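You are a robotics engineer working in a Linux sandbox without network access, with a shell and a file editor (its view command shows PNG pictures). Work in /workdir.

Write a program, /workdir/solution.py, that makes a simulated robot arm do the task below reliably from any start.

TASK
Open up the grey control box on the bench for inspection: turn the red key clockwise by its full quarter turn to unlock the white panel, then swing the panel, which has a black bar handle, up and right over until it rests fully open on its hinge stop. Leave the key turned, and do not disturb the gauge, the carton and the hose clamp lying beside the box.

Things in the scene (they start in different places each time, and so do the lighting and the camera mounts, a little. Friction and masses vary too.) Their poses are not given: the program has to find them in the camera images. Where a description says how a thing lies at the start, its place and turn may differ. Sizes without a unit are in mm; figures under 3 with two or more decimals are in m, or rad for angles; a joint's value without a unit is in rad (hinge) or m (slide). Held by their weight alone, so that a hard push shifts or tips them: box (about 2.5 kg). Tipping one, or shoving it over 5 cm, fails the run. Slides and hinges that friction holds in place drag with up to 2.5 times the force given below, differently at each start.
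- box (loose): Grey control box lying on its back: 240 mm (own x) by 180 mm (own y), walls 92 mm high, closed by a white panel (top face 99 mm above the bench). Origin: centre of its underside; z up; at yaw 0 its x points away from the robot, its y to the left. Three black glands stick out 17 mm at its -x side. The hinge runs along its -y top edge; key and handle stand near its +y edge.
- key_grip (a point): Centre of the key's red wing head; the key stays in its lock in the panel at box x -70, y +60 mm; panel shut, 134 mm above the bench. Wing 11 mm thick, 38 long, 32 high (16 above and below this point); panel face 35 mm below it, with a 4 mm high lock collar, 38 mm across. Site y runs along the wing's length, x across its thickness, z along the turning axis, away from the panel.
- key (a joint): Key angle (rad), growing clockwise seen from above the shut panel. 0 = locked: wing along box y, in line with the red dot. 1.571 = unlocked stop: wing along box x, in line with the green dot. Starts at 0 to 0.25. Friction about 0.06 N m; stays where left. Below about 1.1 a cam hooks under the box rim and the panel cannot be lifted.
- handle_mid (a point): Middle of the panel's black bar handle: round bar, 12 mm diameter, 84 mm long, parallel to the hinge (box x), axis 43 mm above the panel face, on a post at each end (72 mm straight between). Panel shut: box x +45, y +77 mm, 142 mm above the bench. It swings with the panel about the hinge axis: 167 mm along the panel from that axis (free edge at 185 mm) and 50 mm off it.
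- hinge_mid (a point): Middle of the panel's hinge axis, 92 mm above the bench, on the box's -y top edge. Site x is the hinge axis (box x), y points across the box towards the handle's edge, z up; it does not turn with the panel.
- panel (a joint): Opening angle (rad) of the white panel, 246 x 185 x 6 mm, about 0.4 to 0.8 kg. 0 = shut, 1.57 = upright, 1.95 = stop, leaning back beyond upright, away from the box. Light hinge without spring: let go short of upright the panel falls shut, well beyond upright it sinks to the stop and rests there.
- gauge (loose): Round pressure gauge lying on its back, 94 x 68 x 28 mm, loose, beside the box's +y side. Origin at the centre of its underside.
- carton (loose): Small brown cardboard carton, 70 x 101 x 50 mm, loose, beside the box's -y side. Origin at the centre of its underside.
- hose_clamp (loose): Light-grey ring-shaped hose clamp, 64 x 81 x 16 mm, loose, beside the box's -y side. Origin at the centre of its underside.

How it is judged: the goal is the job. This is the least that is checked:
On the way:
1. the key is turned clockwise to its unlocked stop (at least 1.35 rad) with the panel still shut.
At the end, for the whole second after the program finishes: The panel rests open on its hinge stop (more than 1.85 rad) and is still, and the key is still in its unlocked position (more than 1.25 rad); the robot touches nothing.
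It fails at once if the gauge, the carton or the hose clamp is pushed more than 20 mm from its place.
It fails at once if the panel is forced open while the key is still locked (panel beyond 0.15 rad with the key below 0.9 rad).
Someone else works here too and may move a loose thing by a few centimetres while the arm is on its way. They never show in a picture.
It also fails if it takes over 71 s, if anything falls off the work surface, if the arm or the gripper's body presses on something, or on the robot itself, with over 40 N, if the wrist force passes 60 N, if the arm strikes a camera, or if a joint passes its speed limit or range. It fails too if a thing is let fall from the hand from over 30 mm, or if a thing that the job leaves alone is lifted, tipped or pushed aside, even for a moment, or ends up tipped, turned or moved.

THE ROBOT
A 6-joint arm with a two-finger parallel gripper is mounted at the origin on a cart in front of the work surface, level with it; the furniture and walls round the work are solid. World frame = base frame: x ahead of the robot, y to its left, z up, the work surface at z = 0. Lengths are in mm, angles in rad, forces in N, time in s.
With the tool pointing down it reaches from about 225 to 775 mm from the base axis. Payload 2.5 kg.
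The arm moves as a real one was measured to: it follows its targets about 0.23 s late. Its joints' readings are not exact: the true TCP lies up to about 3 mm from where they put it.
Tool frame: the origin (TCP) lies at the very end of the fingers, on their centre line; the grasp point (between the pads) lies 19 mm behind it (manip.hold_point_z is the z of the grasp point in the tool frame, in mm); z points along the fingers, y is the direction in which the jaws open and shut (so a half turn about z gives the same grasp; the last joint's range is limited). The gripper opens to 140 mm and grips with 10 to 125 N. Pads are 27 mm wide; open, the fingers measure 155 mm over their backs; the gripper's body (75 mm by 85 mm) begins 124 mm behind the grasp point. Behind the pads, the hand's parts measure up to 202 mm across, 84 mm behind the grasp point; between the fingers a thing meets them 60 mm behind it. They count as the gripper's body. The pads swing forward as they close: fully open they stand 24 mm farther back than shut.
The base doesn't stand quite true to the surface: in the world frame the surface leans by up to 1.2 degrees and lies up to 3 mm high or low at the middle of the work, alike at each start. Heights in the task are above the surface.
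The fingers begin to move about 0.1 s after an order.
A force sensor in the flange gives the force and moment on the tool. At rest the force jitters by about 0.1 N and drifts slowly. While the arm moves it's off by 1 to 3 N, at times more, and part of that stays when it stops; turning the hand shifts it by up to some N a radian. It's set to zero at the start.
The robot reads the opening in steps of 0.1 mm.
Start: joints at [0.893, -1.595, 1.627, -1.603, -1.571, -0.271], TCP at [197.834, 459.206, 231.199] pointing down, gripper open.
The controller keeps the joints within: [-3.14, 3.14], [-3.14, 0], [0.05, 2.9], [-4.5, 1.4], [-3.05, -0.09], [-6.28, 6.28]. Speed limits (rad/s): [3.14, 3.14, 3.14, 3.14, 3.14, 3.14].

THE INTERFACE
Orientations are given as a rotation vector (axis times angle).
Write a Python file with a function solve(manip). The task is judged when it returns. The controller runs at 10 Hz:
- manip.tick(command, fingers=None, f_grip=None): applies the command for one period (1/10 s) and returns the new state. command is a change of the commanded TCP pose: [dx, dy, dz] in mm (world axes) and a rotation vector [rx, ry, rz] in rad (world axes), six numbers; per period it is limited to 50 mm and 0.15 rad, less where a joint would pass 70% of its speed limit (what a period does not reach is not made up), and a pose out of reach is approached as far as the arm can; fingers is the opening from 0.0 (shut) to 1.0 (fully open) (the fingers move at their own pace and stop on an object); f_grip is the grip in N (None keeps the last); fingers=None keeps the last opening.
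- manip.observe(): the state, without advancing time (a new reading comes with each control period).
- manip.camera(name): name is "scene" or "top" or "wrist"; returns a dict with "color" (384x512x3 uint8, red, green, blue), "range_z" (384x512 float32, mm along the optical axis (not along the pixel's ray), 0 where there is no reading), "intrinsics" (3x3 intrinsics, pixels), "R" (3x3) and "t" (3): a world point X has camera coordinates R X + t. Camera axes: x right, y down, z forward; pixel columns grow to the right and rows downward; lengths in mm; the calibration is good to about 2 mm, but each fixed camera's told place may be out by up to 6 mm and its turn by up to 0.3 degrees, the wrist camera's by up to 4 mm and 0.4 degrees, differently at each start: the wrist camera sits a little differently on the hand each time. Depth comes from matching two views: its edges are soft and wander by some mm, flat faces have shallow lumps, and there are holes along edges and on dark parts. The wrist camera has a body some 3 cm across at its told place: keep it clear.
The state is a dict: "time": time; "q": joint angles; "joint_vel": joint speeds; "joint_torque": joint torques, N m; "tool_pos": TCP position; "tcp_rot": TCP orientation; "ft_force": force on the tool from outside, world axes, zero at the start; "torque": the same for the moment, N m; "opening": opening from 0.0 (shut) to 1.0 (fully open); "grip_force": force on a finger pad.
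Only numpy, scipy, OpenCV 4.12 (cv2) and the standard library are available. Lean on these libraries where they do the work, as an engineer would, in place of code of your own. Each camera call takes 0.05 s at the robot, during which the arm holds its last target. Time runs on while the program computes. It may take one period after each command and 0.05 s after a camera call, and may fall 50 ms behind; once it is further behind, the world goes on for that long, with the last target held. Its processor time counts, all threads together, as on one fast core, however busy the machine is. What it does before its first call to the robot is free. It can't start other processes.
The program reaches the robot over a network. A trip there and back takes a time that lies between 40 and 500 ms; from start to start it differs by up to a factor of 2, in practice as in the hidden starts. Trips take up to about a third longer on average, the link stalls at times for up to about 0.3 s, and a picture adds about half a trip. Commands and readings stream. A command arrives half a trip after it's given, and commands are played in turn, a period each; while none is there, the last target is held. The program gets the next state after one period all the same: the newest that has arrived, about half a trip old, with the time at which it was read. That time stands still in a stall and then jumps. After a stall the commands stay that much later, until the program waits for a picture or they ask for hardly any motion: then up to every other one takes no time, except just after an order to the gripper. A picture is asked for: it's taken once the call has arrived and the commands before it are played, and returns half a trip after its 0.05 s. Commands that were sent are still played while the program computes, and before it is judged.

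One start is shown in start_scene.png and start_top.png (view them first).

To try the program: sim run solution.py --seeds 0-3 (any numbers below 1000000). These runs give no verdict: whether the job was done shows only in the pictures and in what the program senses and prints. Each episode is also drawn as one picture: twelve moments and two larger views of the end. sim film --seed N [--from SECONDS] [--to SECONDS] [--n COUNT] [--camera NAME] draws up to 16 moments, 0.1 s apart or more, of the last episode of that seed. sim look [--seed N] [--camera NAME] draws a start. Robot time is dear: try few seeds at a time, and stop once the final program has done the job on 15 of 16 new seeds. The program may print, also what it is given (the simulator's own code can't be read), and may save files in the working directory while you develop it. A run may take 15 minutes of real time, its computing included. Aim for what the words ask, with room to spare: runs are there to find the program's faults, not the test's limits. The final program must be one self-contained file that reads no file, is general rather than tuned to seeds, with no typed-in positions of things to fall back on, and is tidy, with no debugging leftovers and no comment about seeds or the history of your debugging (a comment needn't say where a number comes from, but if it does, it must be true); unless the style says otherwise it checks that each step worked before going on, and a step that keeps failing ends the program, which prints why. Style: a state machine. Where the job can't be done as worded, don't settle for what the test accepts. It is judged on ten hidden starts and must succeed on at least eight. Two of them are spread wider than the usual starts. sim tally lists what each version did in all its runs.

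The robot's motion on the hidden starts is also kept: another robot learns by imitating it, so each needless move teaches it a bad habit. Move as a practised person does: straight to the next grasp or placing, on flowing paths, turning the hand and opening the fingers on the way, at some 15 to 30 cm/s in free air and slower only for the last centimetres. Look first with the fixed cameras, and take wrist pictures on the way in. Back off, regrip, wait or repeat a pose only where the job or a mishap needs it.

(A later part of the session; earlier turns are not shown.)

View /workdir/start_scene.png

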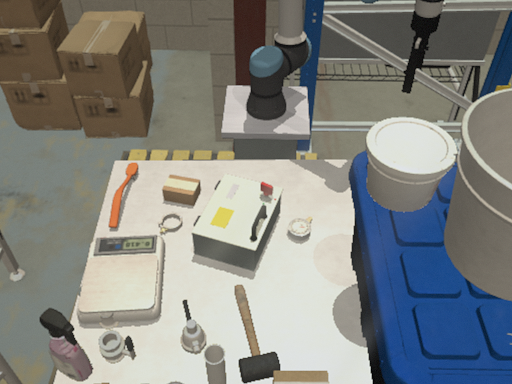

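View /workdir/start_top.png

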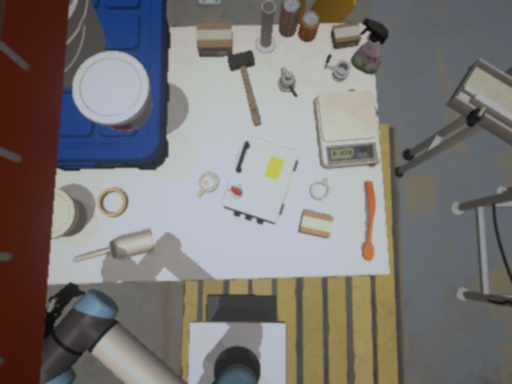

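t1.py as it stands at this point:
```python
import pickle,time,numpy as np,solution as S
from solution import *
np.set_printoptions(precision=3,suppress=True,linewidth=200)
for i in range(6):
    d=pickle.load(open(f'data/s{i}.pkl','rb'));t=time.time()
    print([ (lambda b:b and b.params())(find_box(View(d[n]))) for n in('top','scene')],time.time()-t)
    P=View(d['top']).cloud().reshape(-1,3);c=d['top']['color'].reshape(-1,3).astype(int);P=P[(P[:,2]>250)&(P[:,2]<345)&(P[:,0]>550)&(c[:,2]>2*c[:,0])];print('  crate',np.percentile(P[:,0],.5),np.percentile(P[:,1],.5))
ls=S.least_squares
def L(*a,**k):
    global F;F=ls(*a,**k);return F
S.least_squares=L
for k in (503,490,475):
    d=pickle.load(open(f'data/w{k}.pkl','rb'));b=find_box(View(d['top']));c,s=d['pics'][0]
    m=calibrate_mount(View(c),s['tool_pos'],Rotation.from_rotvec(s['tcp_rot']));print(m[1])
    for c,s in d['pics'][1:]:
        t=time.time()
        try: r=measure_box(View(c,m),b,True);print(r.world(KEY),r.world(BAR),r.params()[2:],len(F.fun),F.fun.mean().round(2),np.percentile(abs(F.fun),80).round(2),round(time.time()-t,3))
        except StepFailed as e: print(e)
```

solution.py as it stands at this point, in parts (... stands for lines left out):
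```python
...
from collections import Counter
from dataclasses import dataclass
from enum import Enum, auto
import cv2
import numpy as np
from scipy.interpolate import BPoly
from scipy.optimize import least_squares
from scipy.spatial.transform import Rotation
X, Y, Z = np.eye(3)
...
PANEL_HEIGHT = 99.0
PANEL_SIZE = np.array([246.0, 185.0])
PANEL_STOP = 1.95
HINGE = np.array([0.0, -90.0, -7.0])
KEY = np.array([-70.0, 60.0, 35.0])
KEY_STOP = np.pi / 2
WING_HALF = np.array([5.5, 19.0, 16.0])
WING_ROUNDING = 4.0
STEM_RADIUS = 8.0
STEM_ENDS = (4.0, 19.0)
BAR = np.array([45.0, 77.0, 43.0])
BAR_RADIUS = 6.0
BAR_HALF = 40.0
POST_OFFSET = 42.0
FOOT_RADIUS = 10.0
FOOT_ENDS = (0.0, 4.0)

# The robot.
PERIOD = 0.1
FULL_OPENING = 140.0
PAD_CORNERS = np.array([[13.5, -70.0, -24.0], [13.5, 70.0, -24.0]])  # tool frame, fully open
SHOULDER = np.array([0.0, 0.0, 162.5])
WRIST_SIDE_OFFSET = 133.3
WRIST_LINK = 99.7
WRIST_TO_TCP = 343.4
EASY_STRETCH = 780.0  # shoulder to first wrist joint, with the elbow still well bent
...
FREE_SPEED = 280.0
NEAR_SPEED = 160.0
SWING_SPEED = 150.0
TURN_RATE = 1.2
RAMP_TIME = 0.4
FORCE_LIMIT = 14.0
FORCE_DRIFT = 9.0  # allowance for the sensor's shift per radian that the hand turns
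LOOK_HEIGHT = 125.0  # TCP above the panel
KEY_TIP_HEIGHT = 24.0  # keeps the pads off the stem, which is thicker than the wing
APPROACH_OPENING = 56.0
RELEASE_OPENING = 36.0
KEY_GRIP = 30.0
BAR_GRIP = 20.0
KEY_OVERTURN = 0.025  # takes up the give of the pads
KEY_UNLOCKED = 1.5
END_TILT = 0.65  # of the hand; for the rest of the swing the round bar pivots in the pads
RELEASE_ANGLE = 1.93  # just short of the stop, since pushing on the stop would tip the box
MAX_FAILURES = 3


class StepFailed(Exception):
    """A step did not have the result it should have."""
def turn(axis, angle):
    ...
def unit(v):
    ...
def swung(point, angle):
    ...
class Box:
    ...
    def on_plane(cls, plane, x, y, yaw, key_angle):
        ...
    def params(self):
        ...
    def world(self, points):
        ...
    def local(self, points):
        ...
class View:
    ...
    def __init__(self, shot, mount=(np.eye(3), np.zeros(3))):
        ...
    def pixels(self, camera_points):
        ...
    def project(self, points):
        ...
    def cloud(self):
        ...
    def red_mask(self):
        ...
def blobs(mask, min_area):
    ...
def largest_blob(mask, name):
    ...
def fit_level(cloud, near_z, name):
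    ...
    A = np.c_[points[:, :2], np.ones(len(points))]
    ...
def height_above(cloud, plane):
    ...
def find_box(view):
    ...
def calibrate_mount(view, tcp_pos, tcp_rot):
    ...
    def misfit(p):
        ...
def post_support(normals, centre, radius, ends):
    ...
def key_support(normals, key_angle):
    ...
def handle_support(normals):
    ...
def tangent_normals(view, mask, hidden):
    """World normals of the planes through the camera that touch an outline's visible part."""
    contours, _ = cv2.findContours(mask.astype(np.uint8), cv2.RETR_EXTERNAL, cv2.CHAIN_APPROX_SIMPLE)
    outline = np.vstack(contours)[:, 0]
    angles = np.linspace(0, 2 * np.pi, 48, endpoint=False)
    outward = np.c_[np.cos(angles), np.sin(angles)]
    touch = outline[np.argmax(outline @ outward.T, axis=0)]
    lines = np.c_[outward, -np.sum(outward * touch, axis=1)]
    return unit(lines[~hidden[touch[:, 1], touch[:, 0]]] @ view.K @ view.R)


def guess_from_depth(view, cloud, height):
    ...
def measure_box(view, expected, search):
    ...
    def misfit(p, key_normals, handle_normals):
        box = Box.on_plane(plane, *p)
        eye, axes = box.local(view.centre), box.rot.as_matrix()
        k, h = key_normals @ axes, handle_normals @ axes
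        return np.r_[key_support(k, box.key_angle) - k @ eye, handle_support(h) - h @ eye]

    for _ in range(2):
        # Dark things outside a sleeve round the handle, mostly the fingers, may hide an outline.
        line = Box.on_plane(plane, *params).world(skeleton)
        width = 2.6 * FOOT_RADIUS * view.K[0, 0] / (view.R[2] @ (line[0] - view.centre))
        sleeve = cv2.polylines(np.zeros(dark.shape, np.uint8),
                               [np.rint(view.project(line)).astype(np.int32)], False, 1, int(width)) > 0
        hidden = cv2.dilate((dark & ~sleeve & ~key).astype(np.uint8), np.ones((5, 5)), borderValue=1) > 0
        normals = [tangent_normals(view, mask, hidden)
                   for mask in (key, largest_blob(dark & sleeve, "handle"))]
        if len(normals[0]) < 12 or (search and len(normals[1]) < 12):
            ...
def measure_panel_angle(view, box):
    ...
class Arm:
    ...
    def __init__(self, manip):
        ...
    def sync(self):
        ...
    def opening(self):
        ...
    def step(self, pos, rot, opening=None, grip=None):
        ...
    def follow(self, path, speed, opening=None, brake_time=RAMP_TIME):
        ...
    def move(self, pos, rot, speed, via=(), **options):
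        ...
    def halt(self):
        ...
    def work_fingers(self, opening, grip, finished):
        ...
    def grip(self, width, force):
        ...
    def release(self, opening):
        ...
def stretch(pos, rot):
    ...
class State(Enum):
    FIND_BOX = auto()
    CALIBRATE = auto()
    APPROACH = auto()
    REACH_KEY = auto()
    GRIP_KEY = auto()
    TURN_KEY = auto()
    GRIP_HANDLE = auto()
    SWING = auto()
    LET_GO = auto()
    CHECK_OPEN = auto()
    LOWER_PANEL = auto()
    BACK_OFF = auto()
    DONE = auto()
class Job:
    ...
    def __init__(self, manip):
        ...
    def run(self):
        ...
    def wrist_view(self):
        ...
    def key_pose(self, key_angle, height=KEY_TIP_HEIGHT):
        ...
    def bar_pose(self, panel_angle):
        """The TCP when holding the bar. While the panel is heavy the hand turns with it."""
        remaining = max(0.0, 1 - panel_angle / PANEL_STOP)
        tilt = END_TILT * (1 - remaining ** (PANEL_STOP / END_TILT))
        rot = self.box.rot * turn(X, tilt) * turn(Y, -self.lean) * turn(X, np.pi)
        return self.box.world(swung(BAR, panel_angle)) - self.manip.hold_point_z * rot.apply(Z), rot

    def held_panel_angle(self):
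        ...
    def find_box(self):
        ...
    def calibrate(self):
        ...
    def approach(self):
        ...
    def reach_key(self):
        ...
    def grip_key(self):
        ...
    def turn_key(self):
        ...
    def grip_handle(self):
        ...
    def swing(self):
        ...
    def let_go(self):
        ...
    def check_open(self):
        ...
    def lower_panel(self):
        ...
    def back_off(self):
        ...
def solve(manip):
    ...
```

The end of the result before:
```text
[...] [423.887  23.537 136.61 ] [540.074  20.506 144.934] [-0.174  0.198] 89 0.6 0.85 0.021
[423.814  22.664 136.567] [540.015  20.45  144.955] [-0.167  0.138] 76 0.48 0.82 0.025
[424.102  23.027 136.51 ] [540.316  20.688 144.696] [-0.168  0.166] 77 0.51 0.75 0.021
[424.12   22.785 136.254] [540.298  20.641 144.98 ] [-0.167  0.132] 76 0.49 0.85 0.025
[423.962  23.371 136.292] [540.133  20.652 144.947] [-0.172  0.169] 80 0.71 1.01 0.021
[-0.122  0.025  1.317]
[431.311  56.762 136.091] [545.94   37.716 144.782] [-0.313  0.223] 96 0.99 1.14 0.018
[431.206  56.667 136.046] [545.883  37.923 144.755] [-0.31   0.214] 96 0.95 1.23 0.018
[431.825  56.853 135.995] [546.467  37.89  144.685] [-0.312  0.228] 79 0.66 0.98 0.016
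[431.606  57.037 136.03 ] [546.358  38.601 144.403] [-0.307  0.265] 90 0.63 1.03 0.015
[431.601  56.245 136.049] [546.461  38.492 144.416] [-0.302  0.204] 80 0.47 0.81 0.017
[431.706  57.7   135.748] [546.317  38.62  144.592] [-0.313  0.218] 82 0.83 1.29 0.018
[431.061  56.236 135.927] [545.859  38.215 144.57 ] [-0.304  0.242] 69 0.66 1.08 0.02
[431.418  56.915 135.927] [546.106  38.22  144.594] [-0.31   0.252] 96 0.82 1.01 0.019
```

```bash
cd /workdir; python3 - <<'E'
s=open('solution.py').read()
s=s.replace("-np.sum(outward * touch, axis=1)]","-np.sum(outward * touch, axis=1) - OUTLINE_MARGIN]").replace("2 * np.pi, 48,","2 * np.pi, 120,").replace("< 12 or (search and len(normals[1]) < 12)","< 30 or (search and len(normals[1]) < 30)")
s=s.replace("\n# The robot.","OUTLINE_MARGIN = 1.0  # pixels from a mask's outermost pixel centres to the true edge\n\n# The robot.")
open('solution.py','w').write(s)
E
OMP_NUM_THREADS=1 python3 t1.py | tail -27
cat > t2.py <<'E'
import pickle,numpy as np
from solution import *
P=np.vstack([View(pickle.load(open(f'data/s{i}.pkl','rb'))[n]).cloud().reshape(-1,3) for i in range(6) for n in('top','scene')])
P=P[(P[:,1]>190)&(P[:,1]<400)]
for z in range(480,100,-30):
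    print(z,[ (lambda q:int(np.percentile(q,5)) if len(q)>5 else None)(P[(abs(P[:,2]-z)<15)&(abs(P[:,0]-x)<15),1]) for x in range(600,860,30)])
E
python3 t2.py
```

```text
[ 0.544  3.665 -2.202]
[445.467  16.823 135.684] [561.259   6.504 143.66 ] [-0.237  0.146] 240 -0.03 0.42 0.017
[445.41   16.902 135.774] [561.194   6.473 143.734] [-0.238  0.134] 238 -0.05 0.43 0.016
[445.47   16.892 135.865] [561.262   6.572 143.846] [-0.237  0.125] 214 0.13 0.45 0.016
[445.752  17.596 135.707] [561.45    6.683 144.238] [-0.242  0.139] 223 -0.12 0.59 0.018
[445.761  17.616 135.728] [561.458   6.689 144.26 ] [-0.242  0.129] 225 -0.09 0.42 0.017
[446.401  17.351 135.411] [561.998   5.923 144.618] [-0.247  0.138] 222 0.02 0.53 0.016
[445.749  17.039 135.939] [561.533   6.641 143.925] [-0.238  0.135] 204 0.01 0.38 0.015
[445.768  17.104 135.945] [561.544   6.574 143.887] [-0.239  0.138] 223 0.03 0.37 0.013
[0.555 3.913 0.602]
[424.097  23.218 136.557] [540.274  20.725 145.196] [-0.17   0.178] 240 0.07 0.49 0.015
[423.942  23.507 136.452] [540.121  20.99  145.068] [-0.17   0.162] 240 -0.05 0.44 0.015
[423.683  23.554 136.626] [539.86   21.066 145.273] [-0.17   0.176] 238 0.09 0.46 0.016
[423.863  23.601 136.609] [540.049  20.516 144.934] [-0.175  0.179] 222 -0.09 0.41 0.017
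[423.738  23.461 136.548] [539.922  20.514 144.953] [-0.174  0.166] 189 -0.07 0.33 0.02
[423.656  23.619 136.495] [539.84   20.162 144.708] [-0.178  0.181] 192 -0.02 0.38 0.023
[423.848  23.621 136.233] [540.02   21.189 144.966] [-0.169  0.161] 190 -0.03 0.34 0.022
[423.931  23.754 136.283] [540.107  21.239 144.933] [-0.17   0.167] 199 0.08 0.29 0.02
[-0.122  0.025  1.317]
[431.121  56.753 136.091] [545.831  38.201 144.77 ] [-0.309  0.239] 240 0.23 0.44 0.019
[431.14   56.679 136.046] [545.875  38.288 144.746] [-0.307  0.234] 240 0.18 0.54 0.022
[431.36   56.916 135.992] [546.04   38.178 144.677] [-0.31   0.231] 198 0.07 0.26 0.025
[431.511  57.135 136.028] [546.224  38.464 144.406] [-0.31   0.237] 225 -0.03 0.59 0.018
[431.574  57.036 136.032] [546.292  38.391 144.418] [-0.309  0.229] 200 -0.09 0.64 0.018
[431.537  57.303 135.755] [546.094  37.904 144.605] [-0.316  0.223] 206 0.23 0.42 0.016
[431.155  57.063 135.906] [545.878  38.578 144.56 ] [-0.308  0.251] 174 0.13 0.36 0.024
[431.34   57.032 135.924] [546.065  38.56  144.585] [-0.308  0.235] 240 0.14 0.39 0.019
480 [None, None, 292, 261, 242, 233, 231, 238, 257]
450 [None, None, 270, 255, 239, 231, 229, 234, 253]
420 [None, 264, 252, 260, 236, 227, 228, 236, 262]
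390 [268, None, None, 266, 240, 232, 231, 241, 266]
360 [None, None, 240, 244, 238, 234, 233, 240, 269]
330 [289, 241, 223, 221, 217, 217, 218, 220, 222]
300 [314, 229, 216, 215, 214, 213, 214, 216, 214]
270 [236, 234, 214, 213, 216, 215, 216, 216, 215]
240 [None, 230, 223, 219, 220, 221, 220, 220, 221]
210 [None, 246, 227, None, None, 224, 224, None, 232]
180 [None, 236, 252, 224, 231, 230, 234, 232, 239]
150 [None, 285, 254, 230, 233, 237, 237, 239, 237]
120 [None, 299, 259, 235, 231, 239, 238, 242, 241]
```

```bash
cd /workdir; python3 - <<'E'
s=open('solution.py').read()
s=s.replace("END_TILT = 0.65  #","START_TILT = 0.25  # of the hand, towards the hinge and so away from tall things beside the box\nEND_TILT = 0.7  #")
s=s.replace("        tilt = END_TILT * (1 - remaining ** (PANEL_STOP / END_TILT))\n","        span = END_TILT - START_TILT\n        tilt = END_TILT - span * remaining ** (PANEL_STOP / span)\n")
s=s.replace("KEY_TIP_HEIGHT = 24.0","KEY_TIP_HEIGHT = 28.0")
open('solution.py','w').write(s)
E
cat > wrap.py <<'E'

import pickle
class Log:
    def __init__(s,m): s.m=m;s.hold_point_z=m.hold_point_z;s.L=[];s.P=[];s.observe=m.observe;s.tag=''
    def tick(s,c,f=None,g=None):
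        r=s.m.tick(c,f,g);s.L.append((s.tag,c,f,r));return r
    def camera(s,n):
        c=s.m.camera(n);s.P.append((s.tag,n,c));return c
def solve(manip):
    np.set_printoptions(precision=3,suppress=True)
    l=Log(manip);j=Job(l)
    def w(n):
        f=getattr(j,n)
        def g():
            l.tag=n
            try:
                if 'hook' in globals(): hook(j,n)
                return f()
            finally: print(n,manip.observe()['time'],j.box and (j.box.origin,j.box.params()[2:]),round(j.arm.opening,1),j.lean)
        setattr(j,n,g)
    for st in State:
        if hasattr(j,st.name.lower()): w(st.name.lower())
    try: j.run()
    finally:
        k=int(abs(l.P[0][2]['t'][0])*1e4)%100000;print('log',k)
        pickle.dump(dict(L=l.L,P=l.P,mount=j.mount,box=j.box and (j.box.origin,j.box.rot.as_rotvec(),j.box.key_angle)),open('/workdir/data/r%d.pkl'%k,'wb'))
E
cat > lg.py <<'E'
import pickle,sys,numpy as np,cv2
from solution import *
np.set_printoptions(precision=1,suppress=True,linewidth=200)
d=pickle.load(open(f'data/r{sys.argv[1]}.pkl','rb'));b=Box(d['box'][0],Rotation.from_rotvec(d['box'][1]),0)
for tag,c,f,s in d['L']:
    print(tag[:9],'%.2f'%s['time'],'v%.0f'%(np.linalg.norm(c[:3])*10),b.local(s['tool_pos']),'F',b.rot.inv().apply(s['ft_force']),'Tz%.2f'%s['torque'][2],'o%.1f g%.0f'%(s['opening']*140,s['grip_force']),'' if f is None else 'CMD')
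E
cat > pv.py <<'E'
import pickle,sys,numpy as np,cv2
cv2.imwrite('a.png',np.vstack([np.hstack([p[2]['color'][:,:,::-1] for p in pickle.load(open(f'data/r{k}.pkl','rb'))['P'][-4:]]) for k in sys.argv[1:]]))
E
cat solution.py wrap.py > dev.py; sim run dev.py --seeds 0-1; python3 lg.py 14521; python3 pv.py 58443 14521
```

```text
seed 0: ran (12.73 s)
  peaks (forces smoothed over 0.04 s; joint_speed as a share of its limit): {'wrist_N': 59.04, 'joint_speed': 0.35}
  printed:
    find_box 0.15 (array([503.243, -61.582, 109.87 ]), array([-0.235,  0.   ])) 140.0 0.0
    calibrate 0.3417 (array([503.243, -61.582, 109.87 ]), array([-0.235,  0.   ])) 140.0 0.0
    approach 2.7417 (array([499.192, -58.687, 102.25 ]), array([-0.238,  0.14 ])) 56.0 0.0
    reach_key 4.1333 (array([499.192, -58.687, 102.25 ]), array([-0.238,  0.14 ])) 56.0 0.0
    grip_key 4.5333 (array([499.192, -58.687, 102.25 ]), array([-0.238,  0.14 ])) 9.5 0.0
    turn_key 7.0333 (array([499.758, -58.505, 102.429]), array([-0.242,  1.572])) 31.9 0.0
    grip_handle 8.6333 (array([499.758, -58.505, 102.429]), array([-0.242,  1.572])) 10.7 0.0
    swing 11.3333 (array([499.758, -58.505, 102.429]), array([-0.242,  1.572])) 10.7 0.0
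    SWING failed: the hand met a force of 25 N
    lower_panel 11.3333 (array([499.758, -58.505, 102.429]), array([-0.242,  1.572])) 10.7 0.0
    log 58443
seed 1: ran (12.43 s)
  peaks (forces smoothed over 0.04 s; joint_speed as a share of its limit): {'wrist_N': 37.14, 'joint_speed': 0.36}
  printed:
    find_box 0.1083 (array([648.877,  52.375, 102.582]), array([0.199, 0.   ])) 140.0 0.0
    calibrate 0.25 (array([648.877,  52.375, 102.582]), array([0.199, 0.   ])) 140.0 0.0
    approach 2.5917 (array([654.272,  46.874, 102.053]), array([0.206, 0.114])) 56.0 0.0
    reach_key 3.8333 (array([654.272,  46.874, 102.053]), array([0.206, 0.114])) 56.0 0.0
    grip_key 4.2333 (array([654.272,  46.874, 102.053]), array([0.206, 0.114])) 9.5 0.0
    turn_key 6.675 (array([654.48 ,  47.103, 101.631]), array([0.203, 1.57 ])) 42.3 0.0
    grip_handle 8.275 (array([654.48 ,  47.103, 101.631]), array([0.203, 1.57 ])) 10.7 0.2
    swing 11.075 (array([654.48 ,  47.103, 101.631]), array([0.203, 1.57 ])) 10.7 0.2
    SWING failed: the hand met a force of 24 N
    lower_panel 11.075 (array([654.48 ,  47.103, 101.631]), array([0.203, 1.57 ])) 10.7 0.2
    log 14521
seed 0 drawn, picture: /workdir/pics/film_11_0.png
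seed 1 drawn, picture: /workdir/pics/film_11_1.png
2 run
approach 0.35 v36 [-364.4  492.8  139.7] F [-0.   0.1  0.2] Tz0.00 o140.0 g0 CMD
approach 0.45 v106 [-364.1  492.5  139.7] F [-0.3  0.6 -0. ] Tz0.01 o132.1 g0 
approach 0.55 v174 [-362.7  490.3  139.9] F [0.1 1.2 0.2] Tz-0.00 o107.3 g0 
approach 0.65 v244 [-358.8  484.6  140.5] F [ 0.   1.5 -1.1] Tz0.01 o82.2 g0 
approach 0.75 v277 [-351.6  474.4  141.8] F [ 0.1  1.9 -2.4] Tz0.01 o57.9 g0 
approach 0.85 v281 [-340.8  459.1  143.4] F [-1.1  0.5 -0.5] Tz-0.00 o56.0 g0 
approach 0.95 v280 [-327.6  440.2  145.5] F [ 0.3  1.2 -0.1] Tz0.01 o56.0 g0 
approach 1.05 v278 [-312.9  419.1  147.6] F [-1.2  0.5  1.3] Tz0.00 o56.0 g0 
approach 1.15 v278 [-297.7  396.9  149.8] F [-1.4  0.2 -2.2] Tz0.00 o56.0 g0 
approach 1.25 v280 [-282.2  374.4  151.8] F [0.7 0.8 0.3] Tz0.00 o56.0 g0 
approach 1.35 v280 [-266.8  351.6  153.7] F [0.4 0.8 0.6] Tz0.01 o56.0 g0 
approach 1.45 v279 [-251.2  328.7  155.5] F [ 2.9  1.7 -0.7] Tz-0.01 o56.0 g0 
approach 1.55 v279 [-235.6  305.7  157. ] F [0.9 2.  0.2] Tz0.00 o56.0 g0 
approach 1.65 v279 [-220.   282.7  158.5] F [ 0.3  3.3 -0.5] Tz0.00 o56.0 g0 
approach 1.75 v278 [-204.4  259.7  159.6] F [ 0.5  1.8 -0.9] Tz-0.00 o56.0 g0 
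approach 1.85 v279 [-188.8  236.6  160.4] F [2.3 1.8 3.3] Tz-0.01 o56.0 g0 
approach 1.95 v280 [-173.2  213.6  160.9] F [ 3.3  2.1 -0.8] Tz-0.01 o56.0 g0 
approach 2.05 v277 [-157.6  190.6  160.9] F [1.4 1.7 0.3] Tz-0.02 o56.0 g0 
approach 2.15 v278 [-141.9  167.5  160.3] F [ 2.6  3.7 -0.5] Tz-0.01 o56.0 g0 
approach 2.25 v280 [-126.3  144.5  158.7] F [ 4.3  2.3 -0.7] Tz-0.01 o56.0 g0 
approach 2.35 v199 [-110.7  121.6  155.6] F [2.5 2.6 1.3] Tz-0.02 o56.0 g0 
approach 2.45 v60 [-96.2 100.  149.6] F [2.2 0.1 0.9] Tz-0.02 o56.0 g0 
reach_key 2.69 v19 [-77.9  71.6 131.8] F [2.9 1.8 0.3] Tz-0.03 o56.0 g0 
reach_key 2.79 v57 [-75.8  68.2 128.7] F [2.7 3.1 0.6] Tz-0.03 o56.0 g0 
reach_key 2.89 v95 [-74.6  66.3 126.1] F [2.3 3.2 0.7] Tz-0.02 o56.0 g0 
reach_key 2.99 v133 [-73.7  64.7 121.9] F [2.1 2.7 0.5] Tz-0.03 o56.0 g0 
reach_key 3.09 v152 [-72.7  62.9 115. ] F [ 2.3  3.1 -0.7] Tz-0.03 o56.0 g0 
reach_key 3.19 v152 [-71.8  61.3 104.9] F [ 3.3  2.1 -0.5] Tz-0.02 o56.0 g0 
reach_key 3.29 v137 [-71.   60.1  92.3] F [ 3.5  3.2 -0.3] Tz-0.02 o56.0 g0 
reach_key 3.39 v107 [-70.6  59.4  78.4] F [2.8 1.5 0.3] Tz-0.03 o56.0 g0 
reach_key 3.49 v76 [-70.4  59.2  64.7] F [ 2.6  1.9 -1.5] Tz-0.03 o56.0 g0 
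reach_key 3.59 v46 [-70.3  59.3  52.6] F [ 2.6  2.5 -1.6] Tz-0.03 o56.0 g0 
reach_key 3.69 v15 [-70.4  59.4  43. ] F [ 1.8  2.1 -1.3] Tz-0.02 o56.0 g0 
grip_key 3.93 v0 [-70.5  59.6  30.9] F [ 2.1  2.6 -0.4] Tz-0.03 o56.0 g0 CMD
grip_key 4.03 v0 [-70.5  59.6  29.4] F [ 2.2  2.7 -0. ] Tz-0.02 o48.1 g0 
grip_key 4.13 v0 [-70.5  59.6  28.7] F [ 2.6  2.5 -0.1] Tz-0.03 o23.2 g0 
grip_key 4.23 v0 [-70.4  59.7  28.7] F [1.6 2.3 3.7] Tz0.06 o9.5 g32 
turn_key 4.33 v0 [-70.3  59.6  28.6] F [1.2 2.7 4.4] Tz0.06 o9.5 g32 
turn_key 4.43 v0 [-70.3  59.6  28.6] F [0.9 2.5 4.8] Tz0.08 o9.5 g32 
turn_key 4.53 v0 [-70.3  59.6  28.6] F [1.  2.5 5. ] Tz0.06 o9.5 g32 
turn_key 4.63 v0 [-70.3  59.6  28.6] F [1.5 2.2 5.6] Tz0.08 o9.5 g32 
turn_key 4.73 v0 [-70.4  59.6  28.6] F [0.8 2.3 6.3] Tz0.07 o9.5 g32 
turn_key 4.83 v0 [-70.4  59.6  28.6] F [-0.2  2.   6.4] Tz0.08 o9.5 g32 
turn_key 4.93 v0 [-70.4  59.7  28.6] F [-1.7  1.5  6. ] Tz0.09 o9.5 g32 
turn_key 5.03 v0 [-70.5  59.7  28.6] F [-2.4  1.1  7.3] Tz0.08 o9.5 g32 
turn_key 5.13 v0 [-70.5  59.7  28.6] F [-2.   1.2  7.2] Tz0.08 o9.5 g32 
turn_key 5.23 v0 [-70.5  59.7  28.6] F [-3.   2.8  6.4] Tz0.09 o9.5 g32 
turn_key 5.33 v0 [-70.5  59.8  28.6] F [-5.7  0.9  7.1] Tz0.09 o9.5 g32 
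turn_key 5.43 v0 [-70.6  59.8  28.6] F [-5.8  0.7  6.2] Tz0.07 o9.5 g32 
turn_key 5.53 v0 [-70.6  59.8  28.6] F [-5.8  1.5  8. ] Tz0.08 o9.5 g32 
turn_key 5.63 v0 [-70.6  59.9  28.6] F [-7.   2.3  7.9] Tz0.07 o9.5 g32 
turn_key 5.73 v0 [-70.6  59.9  28.6] F [-8.5  3.3  8.1] Tz0.07 o9.5 g32 
turn_key 5.83 v0 [-70.6  59.9  28.6] F [-8.7  2.5  8. ] Tz0.06 o9.5 g32 
turn_key 5.93 v0 [-70.6  60.   28.6] F [-9.5  3.1  7.8] Tz0.06 o9.5 g32 
turn_key 6.03 v0 [-70.6  60.   28.6] F [-9.9  2.2  8.9] Tz0.05 o9.5 g32 
turn_key 6.13 v0 [-70.6  60.   28.6] F [-9.8  3.7  7.7] Tz0.05 o9.5 g32 
turn_key 6.23 v0 [-70.7  60.   28.6] F [-10.6   4.1   8. ] Tz0.04 o9.5 g32 
turn_key 6.33 v0 [-70.6  60.   28.6] F [-9.6  3.9  6.7] Tz0.22 o9.5 g32 CMD
turn_key 6.43 v0 [-70.5  59.8  28.4] F [-5.4  1.3  0.2] Tz-0.01 o17.5 g0 
turn_key 6.53 v0 [-70.5  59.7  28.2] F [-5.4  0.8  0.1] Tz-0.02 o42.3 g0 
grip_hand 6.78 v19 [-70.5  59.7  28.2] F [-5.2  0.8  0.3] Tz-0.01 o56.0 g0 
grip_hand 6.88 v57 [-70.2  59.6  28.2] F [-5.1  1.   0.2] Tz-0.01 o56.0 g0 
grip_hand 6.97 v95 [-68.8  60.   28.2] F [-5.6  1.2  0.6] Tz-0.02 o56.0 g0 
grip_hand 7.08 v133 [-65.2  60.7  28.1] F [-6.   0.6  0.8] Tz-0.02 o56.0 g0 
grip_hand 7.17 v152 [-58.5  62.   27.9] F [-6.8  1.4 -0.5] Tz-0.02 o56.0 g0 
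grip_hand 7.28 v152 [-48.5  63.9  27.5] F [-5.9 -0.8 -0.8] Tz-0.02 o56.0 g0 
grip_hand 7.38 v152 [-36.1  66.2  27.1] F [-7.  -0.1  0.1] Tz-0.04 o56.0 g0 
grip_hand 7.47 v152 [-22.4  68.7  26.7] F [-5.9 -0.   1.1] Tz-0.04 o56.0 g0 
grip_hand 7.58 v133 [-8.  71.4 26.3] F [-6.8 -0.  -0.8] Tz-0.02 o56.0 g0 
grip_hand 7.67 v95 [ 6.4 74.  25.9] F [-6.1 -1.8 -1.2] Tz-0.03 o56.0 g0 
grip_hand 7.78 v57 [19.8 76.4 25.6] F [-6.3 -0.9 -0.4] Tz-0.04 o56.0 g0 
grip_hand 7.88 v19 [31.  78.4 25.3] F [-5.9  0.2 -2. ] Tz-0.04 o56.0 g0 
grip_hand 7.97 v0 [39.1 79.8 25.2] F [-5.3 -0.2 -1.1] Tz-0.05 o56.0 g0 CMD
grip_hand 8.07 v0 [44.1 80.7 25.1] F [-6.7  0.8 -1.4] Tz-0.03 o48.1 g0 
grip_hand 8.18 v0 [46.6 81.1 25.1] F [-5.9 -0.2 -1.5] Tz-0.04 o23.2 g0 
grip_hand 8.28 v0 [47.6 81.4 25.2] F [-11.2  -0.4   1.3] Tz0.19 o10.7 g21 
swing 8.38 v19 [48.1 81.3 25.3] F [-11.1  -1.2   1.6] Tz0.13 o10.7 g21 
swing 8.47 v56 [48.2 81.4 25.2] F [-10.2  -0.6  -2.3] Tz0.10 o10.7 g20 
swing 8.57 v93 [48.2 81.3 26.1] F [-7.6 -0.4 -6.2] Tz-0.06 o10.7 g20 
swing 8.68 v130 [48.2 80.6 29.5] F [-8.3 -0.5 -7.1] Tz-0.04 o10.7 g20 
swing 8.78 v149 [48.1 79.1 35.7] F [-7.3  0.9 -6.5] Tz0.06 o10.7 g20 
swing 8.88 v149 [48.  76.2 44.8] F [-8.4  2.4 -6. ] Tz0.23 o10.7 g20 
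swing 8.97 v149 [48.1 71.6 56. ] F [-7.9  2.7 -6.7] Tz0.16 o10.7 g20 
swing 9.07 v149 [48.2 65.3 68.2] F [-7.4  2.3 -7.3] Tz0.12 o10.7 g20 
swing 9.18 v149 [48.2 57.6 80.4] F [-6.5  3.1 -7. ] Tz0.20 o10.7 g20 
swing 9.28 v149 [48.4 48.7 92.1] F [-7.8  3.4 -7.1] Tz0.30 o10.7 g20 
swing 9.38 v149 [ 48.4  38.7 103.1] F [-9.4  1.4 -7.6] Tz0.38 o10.7 g20 
swing 9.47 v149 [ 48.6  27.7 113.2] F [-8.9  2.4 -7.7] Tz0.43 o10.7 g20 
swing 9.57 v149 [ 48.7  15.9 122.3] F [-7.8  4.2 -5. ] Tz0.46 o10.7 g20 
swing 9.68 v149 [ 48.8   3.3 130.4] F [-7.5  2.4 -7. ] Tz0.47 o10.7 g20 
swing 9.78 v149 [ 49.   -9.8 137.2] F [-9.2  2.5 -3.9] Tz0.48 o10.7 g19 
swing 9.88 v149 [ 49.1 -23.6 143. ] F [-8.3  3.4 -1.6] Tz0.53 o10.7 g20 
swing 9.97 v149 [ 49.3 -37.6 147.5] F [-9.2  4.7  0.7] Tz0.64 o10.7 g20 
swing 10.07 v149 [ 49.4 -51.9 151.1] F [-8.6  4.5  7.3] Tz0.93 o10.7 g20 
swing 10.18 v149 [ 49.6 -66.5 153.5] F [-10.9   5.5  15.9] Tz1.32 o10.7 g21 
swing 10.28 v149 [ 49.8 -81.2 154.9] F [-13.4   1.8  25.2] Tz1.68 o10.7 g21 
swing 10.38 v434 [ 50.  -96.1 154.9] F [-12.9   1.1  30.3] Tz1.54 o10.7 g22 
swing 10.47 v0 [  50.3 -104.8  154.1] F [-12.3  -6.7  32.2] Tz1.01 o10.7 g22 
swing 10.57 v0 [ 50.3 -96.8 154.9] F [-7.7 -1.7 13. ] Tz0.11 o10.7 g21 
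swing 10.68 v0 [ 50.3 -88.8 155.2] F [-4.4 -1.2  3.3] Tz-0.71 o10.7 g20 
swing 10.78 v0 [ 50.4 -84.6 155.2] F [-2.1 -0.7 -0.8] Tz-1.14 o10.7 g20 
swing 10.88 v0 [ 50.4 -82.7 155.2] F [-0.9 -1.1 -2. ] Tz-1.23 o10.7 g20 
swing 10.97 v0 [ 50.3 -81.9 155.2] F [-1.  -1.3 -2.7] Tz-1.20 o10.7 g20 
swing 11.07 v0 [ 50.3 -81.5 155.3] F [-1.2 -1.2 -3.2] Tz-1.19 o10.7 g20
```

```bash
cd /workdir; sed -i "s/'Tz%.2f'%s\['torque'\]\[2\]/'T',np.array2string(b.rot.inv().apply(s['torque']),precision=2),G(s)/; s/b.local(s\['tool_pos'\]),'F'/'F'/" lg.py
sed -i "4a def G(s):\n    R=Rotation.from_rotvec(s['tcp_rot']);g=b.local(s['tool_pos']-18.8*R.apply(Z))-HINGE;z=(b.rot.inv()*R).apply(Z)\n    return 'x%.1f r%.1f a%.3f t%.2f'%(g[0],np.hypot(*g[1:]),np.arctan2(g[2],g[1])-np.arctan2(50,167),np.arctan2(z[1],-z[2]))" lg.py; python3 lg.py 58443 | tail -62;python3 lg.py 14521 | tail -28; sim film --seed 0 --from 8.6 --to 11.3 --n 12 --camera wrist
```

View /workdir/pics/film_11_0.png

```text
turn_key 5.03 v0 F [ 0.9 -0.5  3.6] T [-0.07 -0.09  0.08] x-70.3 r159.1 a0.055 t-0.01 o9.5 g33 
turn_key 5.13 v0 F [-0.2 -0.9  2.8] T [-0.04 -0.03  0.08] x-70.3 r159.1 a0.055 t-0.01 o9.5 g33 
turn_key 5.23 v0 F [ 2.  -0.8  4.2] T [0.03 0.03 0.07] x-70.3 r159.1 a0.055 t-0.01 o9.5 g33 
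turn_key 5.33 v0 F [ 1.7 -0.1  3.7] T [0.08 0.12 0.07] x-70.3 r159.1 a0.055 t-0.01 o9.5 g33 
turn_key 5.43 v0 F [ 2.6 -0.8  4.4] T [0.11 0.16 0.06] x-70.3 r159.1 a0.055 t-0.01 o9.5 g33 
turn_key 5.53 v0 F [ 3.6 -0.8  5.4] T [0.2  0.21 0.05] x-70.4 r159.1 a0.055 t-0.01 o9.5 g33 
turn_key 5.63 v0 F [ 2.6 -0.3  4.9] T [0.29 0.27 0.04] x-70.4 r159.2 a0.054 t-0.01 o9.5 g33 
turn_key 5.73 v0 F [ 5.7 -1.5  6.8] T [0.35 0.27 0.05] x-70.4 r159.2 a0.054 t-0.01 o9.5 g33 
turn_key 5.83 v0 F [ 5.7 -1.8  4.8] T [0.44 0.29 0.03] x-70.4 r159.3 a0.054 t-0.01 o9.5 g33 
turn_key 5.93 v0 F [ 6.7 -1.3  6.1] T [0.51 0.29 0.02] x-70.4 r159.3 a0.054 t-0.01 o9.5 g33 
turn_key 6.03 v0 F [ 6.4 -2.2  5.5] T [0.59 0.28 0.01] x-70.5 r159.3 a0.054 t-0.01 o9.5 g33 
turn_key 6.13 v0 F [ 5.9 -3.6  5.1] T [ 0.63  0.26 -0.  ] x-70.5 r159.3 a0.054 t-0.01 o9.5 g33 
turn_key 6.23 v0 F [ 6.3 -4.4  5.3] T [ 0.69  0.23 -0.02] x-70.4 r159.4 a0.054 t-0.01 o9.5 g33 
turn_key 6.33 v0 F [ 6.7 -4.2  5.8] T [ 0.75  0.19 -0.02] x-70.4 r159.4 a0.054 t-0.01 o9.5 g33 
turn_key 6.43 v0 F [ 6.9 -4.4  5. ] T [ 0.76  0.17 -0.03] x-70.4 r159.4 a0.054 t-0.01 o9.5 g33 
turn_key 6.53 v0 F [ 7.  -5.1  5.2] T [ 0.78  0.16 -0.03] x-70.4 r159.4 a0.054 t-0.01 o9.5 g33 
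turn_key 6.63 v0 F [ 7.3 -4.4  5.1] T [0.78 0.1  0.12] x-70.4 r159.4 a0.054 t-0.01 o9.5 g33 CMD
turn_key 6.73 v0 F [ 7.7 -4.5  4.9] T [0.73 0.01 0.37] x-70.4 r159.4 a0.054 t-0.01 o9.5 g33 
turn_key 6.83 v0 F [ 8.5 -6.9 -0.4] T [-0.2  -0.29 -0.1 ] x-70.6 r159.1 a0.053 t-0.01 o31.9 g0 
grip_hand 7.13 v18 F [ 8.4 -6.8 -0.4] T [-0.19 -0.28 -0.09] x-70.6 r159.0 a0.053 t-0.01 o56.0 g0 
grip_hand 7.23 v55 F [ 8.5 -6.5 -0.5] T [-0.19 -0.28 -0.1 ] x-70.5 r159.0 a0.053 t-0.01 o56.0 g0 
grip_hand 7.33 v92 F [ 8.6 -7.2 -0.7] T [-0.21 -0.25 -0.1 ] x-69.8 r159.1 a0.053 t-0.00 o56.0 g0 
grip_hand 7.43 v129 F [ 8.4 -6.9 -0.6] T [-0.23 -0.25 -0.1 ] x-67.3 r159.5 a0.051 t0.00 o56.0 g0 
grip_hand 7.53 v147 F [ 8.7 -6.1 -0.4] T [-0.22 -0.24 -0.11] x-62.1 r160.3 a0.049 t0.01 o56.0 g0 
grip_hand 7.63 v147 F [ 7.9 -6.8 -0.8] T [-0.26 -0.22 -0.1 ] x-53.8 r161.5 a0.045 t0.03 o56.0 g0 
grip_hand 7.73 v147 F [ 7.8 -5.8 -0.1] T [-0.3  -0.25 -0.11] x-42.7 r163.0 a0.040 t0.06 o56.0 g0 
grip_hand 7.83 v147 F [ 8.8 -6.   0.2] T [-0.35 -0.27 -0.12] x-29.8 r164.8 a0.034 t0.08 o56.0 g0 
grip_hand 7.93 v129 F [ 8.  -4.9  0.7] T [-0.42 -0.27 -0.13] x-16.1 r166.7 a0.027 t0.11 o56.0 g0 
grip_hand 8.03 v92 F [ 9.1 -7.4 -0.6] T [-0.48 -0.31 -0.15] x-2.1 r168.5 a0.021 t0.15 o56.0 g0 
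grip_hand 8.13 v55 F [ 8.5 -7.6 -0.1] T [-0.55 -0.3  -0.15] x11.6 r170.3 a0.015 t0.18 o56.0 g0 
grip_hand 8.23 v18 F [ 8.8 -7.2  1.1] T [-0.61 -0.32 -0.17] x23.5 r171.7 a0.009 t0.20 o56.0 g0 
grip_hand 8.33 v0 F [ 9.9 -8.6  1.1] T [-0.63 -0.33 -0.18] x32.7 r172.8 a0.005 t0.22 o56.0 g0 CMD
grip_hand 8.43 v0 F [ 8.6 -7.7  0.2] T [-0.65 -0.32 -0.18] x38.8 r173.5 a0.002 t0.24 o56.0 g0 
grip_hand 8.53 v0 F [ 9.1 -6.2 -0.3] T [-0.65 -0.31 -0.18] x42.2 r173.9 a0.001 t0.24 o33.6 g0 
grip_hand 8.63 v0 F [ 6.6 -5.9  6.3] T [-0.23  0.56  0.05] x43.8 r174.5 a0.001 t0.25 o10.7 g21 
swing 8.73 v19 F [ 4.1 -7.2  5.8] T [-0.38  1.28  0.19] x44.2 r174.4 a0.001 t0.25 o10.7 g21 
swing 8.83 v56 F [ 4.  -7.3  3.9] T [-0.55  1.21  0.16] x44.5 r174.4 a0.001 t0.25 o10.7 g20 
swing 8.93 v93 F [ 6.4 -5.6 -3.5] T [-0.64  0.22 -0.09] x44.4 r174.4 a0.003 t0.25 o10.7 g20 
swing 9.03 v130 F [ 7.5 -6.3 -2.4] T [-0.66  0.15 -0.12] x44.4 r174.4 a0.016 t0.27 o10.7 g20 
swing 9.13 v149 F [ 8.5 -4.1 -2.7] T [-0.3  -0.04 -0.17] x44.4 r174.4 a0.046 t0.30 o10.7 g20 
swing 9.23 v149 F [ 8.6 -2.  -3.3] T [ 0.18 -0.29 -0.28] x44.3 r174.3 a0.095 t0.34 o10.7 g20 
swing 9.33 v149 F [10.4 -2.2 -3.5] T [ 0.07 -0.42 -0.38] x44.3 r173.9 a0.160 t0.39 o10.7 g20 
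swing 9.43 v149 F [ 8.7 -1.8 -1.8] T [-0.1  -0.29 -0.35] x44.3 r173.4 a0.236 t0.44 o10.7 g20 
swing 9.53 v149 F [ 9.1 -2.6 -3.1] T [-0.21 -0.09 -0.28] x44.4 r173.1 a0.317 t0.49 o10.7 g20 
swing 9.63 v149 F [ 9.6 -3.5 -2. ] T [-0.44  0.11 -0.18] x44.4 r172.9 a0.402 t0.53 o10.7 g20 
swing 9.73 v149 F [ 7.7 -3.1 -2.4] T [-0.46  0.25 -0.11] x44.6 r172.8 a0.489 t0.57 o10.7 g20 
swing 9.83 v149 F [ 7.3 -2.6 -1.4] T [-0.59  0.33 -0.06] x44.7 r172.8 a0.575 t0.60 o10.7 g20 
swing 9.93 v149 F [ 5.7 -2.8 -2.1] T [-0.49  0.38 -0.02] x44.8 r172.8 a0.662 t0.62 o10.7 g20 
swing 10.03 v149 F [ 6.9 -0.3 -1.4] T [-0.22  0.39 -0.03] x45.0 r172.9 a0.748 t0.64 o10.7 g20 
swing 10.13 v149 F [ 8.  -0.9 -0.1] T [ 0.27  0.38 -0.06] x45.1 r173.1 a0.835 t0.66 o10.7 g20 
swing 10.23 v149 F [ 5.5 -0.8  4.7] T [ 0.84  0.38 -0.08] x45.3 r173.3 a0.921 t0.67 o10.7 g20 
swing 10.33 v149 F [ 7.8 -0.6  8. ] T [ 1.95  0.46 -0.04] x45.4 r173.6 a1.006 t0.68 o10.7 g20 
swing 10.43 v149 F [ 6.9  1.  15.9] T [3.76 0.66 0.1 ] x45.6 r174.1 a1.091 t0.69 o10.7 g21 
swing 10.53 v149 F [ 4.1  1.5 30.4] T [7.08 1.4  0.74] x45.7 r174.9 a1.174 t0.69 o10.7 g22 
swing 10.63 v496 F [ 0.6  0.5 48.2] T [11.01  2.49  1.74] x45.8 r175.9 a1.256 t0.70 o10.7 g24 
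swing 10.73 v0 F [-1.9 -6.6 59.4] T [11.92  2.76  1.97] x46.0 r176.8 a1.330 t0.70 o10.7 g25 
swing 10.83 v0 F [ 1.2 -4.1 44.4] T [8.89 1.73 1.12] x46.4 r176.5 a1.303 t0.70 o10.7 g23 
swing 10.93 v0 F [ 9.9 -3.9 21.7] T [ 4.   -0.22 -0.61] x46.5 r175.9 a1.242 t0.70 o10.7 g21 
swing 11.03 v0 F [14.1 -5.1 11.4] T [ 1.27 -1.24 -1.51] x46.5 r175.6 a1.206 t0.69 o10.7 g21 
swing 11.13 v0 F [15.4 -6.5  6.8] T [ 0.01 -1.75 -1.95] x46.6 r175.4 a1.188 t0.69 o10.7 g20 
swing 11.23 v0 F [14.  -6.   4.9] T [-0.42 -1.44 -1.7 ] x46.4 r175.3 a1.180 t0.69 o10.7 g20 
swing 11.33 v0 F [13.6 -6.8  4. ] T [-0.66 -1.41 -1.68] x46.4 r175.3 a1.177 t0.69 o10.7 g20 
swing 8.38 v19 F [-11.1  -1.2   1.6] T [-0.48  1.64  0.16] x44.4 r174.2 a0.001 t0.25 o10.7 g21 
swing 8.47 v56 F [-10.2  -0.6  -2.3] T [-0.65  1.63  0.14] x44.5 r174.2 a0.001 t0.25 o10.7 g20 
swing 8.57 v93 F [-7.6 -0.4 -6.2] T [-0.91  1.14 -0.04] x44.5 r174.2 a0.006 t0.26 o10.7 g20 
swing 8.68 v130 F [-8.3 -0.5 -7.1] T [-0.92  1.16 -0.02] x44.5 r174.2 a0.026 t0.28 o10.7 g20 
swing 8.78 v149 F [-7.3  0.9 -6.5] T [-0.62  1.15  0.08] x44.4 r174.1 a0.062 t0.31 o10.7 g20 
swing 8.88 v149 F [-8.4  2.4 -6. ] T [-0.04  1.19  0.26] x44.4 r174.0 a0.117 t0.36 o10.7 g20 
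swing 8.97 v149 F [-7.9  2.7 -6.7] T [-0.    0.92  0.18] x44.4 r173.7 a0.187 t0.41 o10.7 g20 
swing 9.07 v149 F [-7.4  2.3 -7.3] T [-0.21  0.89  0.13] x44.5 r173.3 a0.266 t0.46 o10.7 g20 
swing 9.18 v149 F [-6.5  3.1 -7. ] T [-0.32  1.02  0.22] x44.6 r173.0 a0.350 t0.51 o10.7 g20 
swing 9.28 v149 F [-7.8  3.4 -7.1] T [-0.42  1.15  0.33] x44.7 r172.8 a0.436 t0.55 o10.7 g20 
swing 9.38 v149 F [-9.4  1.4 -7.6] T [-0.55  1.28  0.41] x44.8 r172.6 a0.523 t0.58 o10.7 g20 
swing 9.47 v149 F [-8.9  2.4 -7.7] T [-0.61  1.31  0.45] x44.9 r172.6 a0.610 t0.61 o10.7 g20 
swing 9.57 v149 F [-7.8  4.2 -5. ] T [-0.53  1.27  0.48] x45.0 r172.7 a0.697 t0.63 o10.7 g20 
swing 9.68 v149 F [-7.5  2.4 -7. ] T [-0.39  1.23  0.5 ] x45.1 r172.8 a0.784 t0.65 o10.7 g20 
swing 9.78 v149 F [-9.2  2.5 -3.9] T [-0.04  1.13  0.51] x45.3 r173.0 a0.871 t0.66 o10.7 g19 
swing 9.88 v149 F [-8.3  3.4 -1.6] T [0.55 0.99 0.56] x45.4 r173.3 a0.957 t0.67 o10.7 g20 
swing 9.97 v149 F [-9.2  4.7  0.7] T [1.45 0.84 0.66] x45.5 r173.7 a1.043 t0.68 o10.7 g20 
swing 10.07 v149 F [-8.6  4.5  7.3] T [2.78 0.76 0.96] x45.7 r174.3 a1.128 t0.69 o10.7 g20 
swing 10.18 v149 F [-10.9   5.5  15.9] T [4.42 0.69 1.35] x45.8 r175.1 a1.213 t0.69 o10.7 g21 
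swing 10.28 v149 F [-13.4   1.8  25.2] T [6.07 0.56 1.71] x46.0 r176.0 a1.297 t0.70 o10.7 g21 
swing 10.38 v434 F [-12.9   1.1  30.3] T [6.72 0.2  1.56] x46.2 r176.9 a1.381 t0.70 o10.7 g22 
swing 10.47 v0 F [-12.3  -6.7  32.2] T [ 5.64 -0.15  1.02] x46.4 r177.2 a1.431 t0.70 o10.7 g22 
swing 10.57 v0 F [-7.7 -1.7 13. ] T [ 2.39 -0.2   0.11] x46.4 r177.0 a1.385 t0.70 o10.7 g21 
swing 10.68 v0 F [-4.4 -1.2  3.3] T [ 0.31 -0.51 -0.72] x46.5 r176.7 a1.340 t0.70 o10.7 g20 
swing 10.78 v0 F [-2.1 -0.7 -0.8] T [-0.63 -0.74 -1.16] x46.5 r176.5 a1.316 t0.70 o10.7 g20 
swing 10.88 v0 F [-0.9 -1.1 -2. ] T [-0.95 -0.76 -1.25] x46.5 r176.4 a1.305 t0.70 o10.7 g20 
swing 10.97 v0 F [-1.  -1.3 -2.7] T [-1.08 -0.65 -1.22] x46.5 r176.4 a1.301 t0.70 o10.7 g20 
swing 11.07 v0 F [-1.2 -1.2 -3.2] T [-1.16 -0.64 -1.21] x46.5 r176.4 a1.299 t0.70 o10.7 g20 
picture: /workdir/pics/part_0_0.png
```

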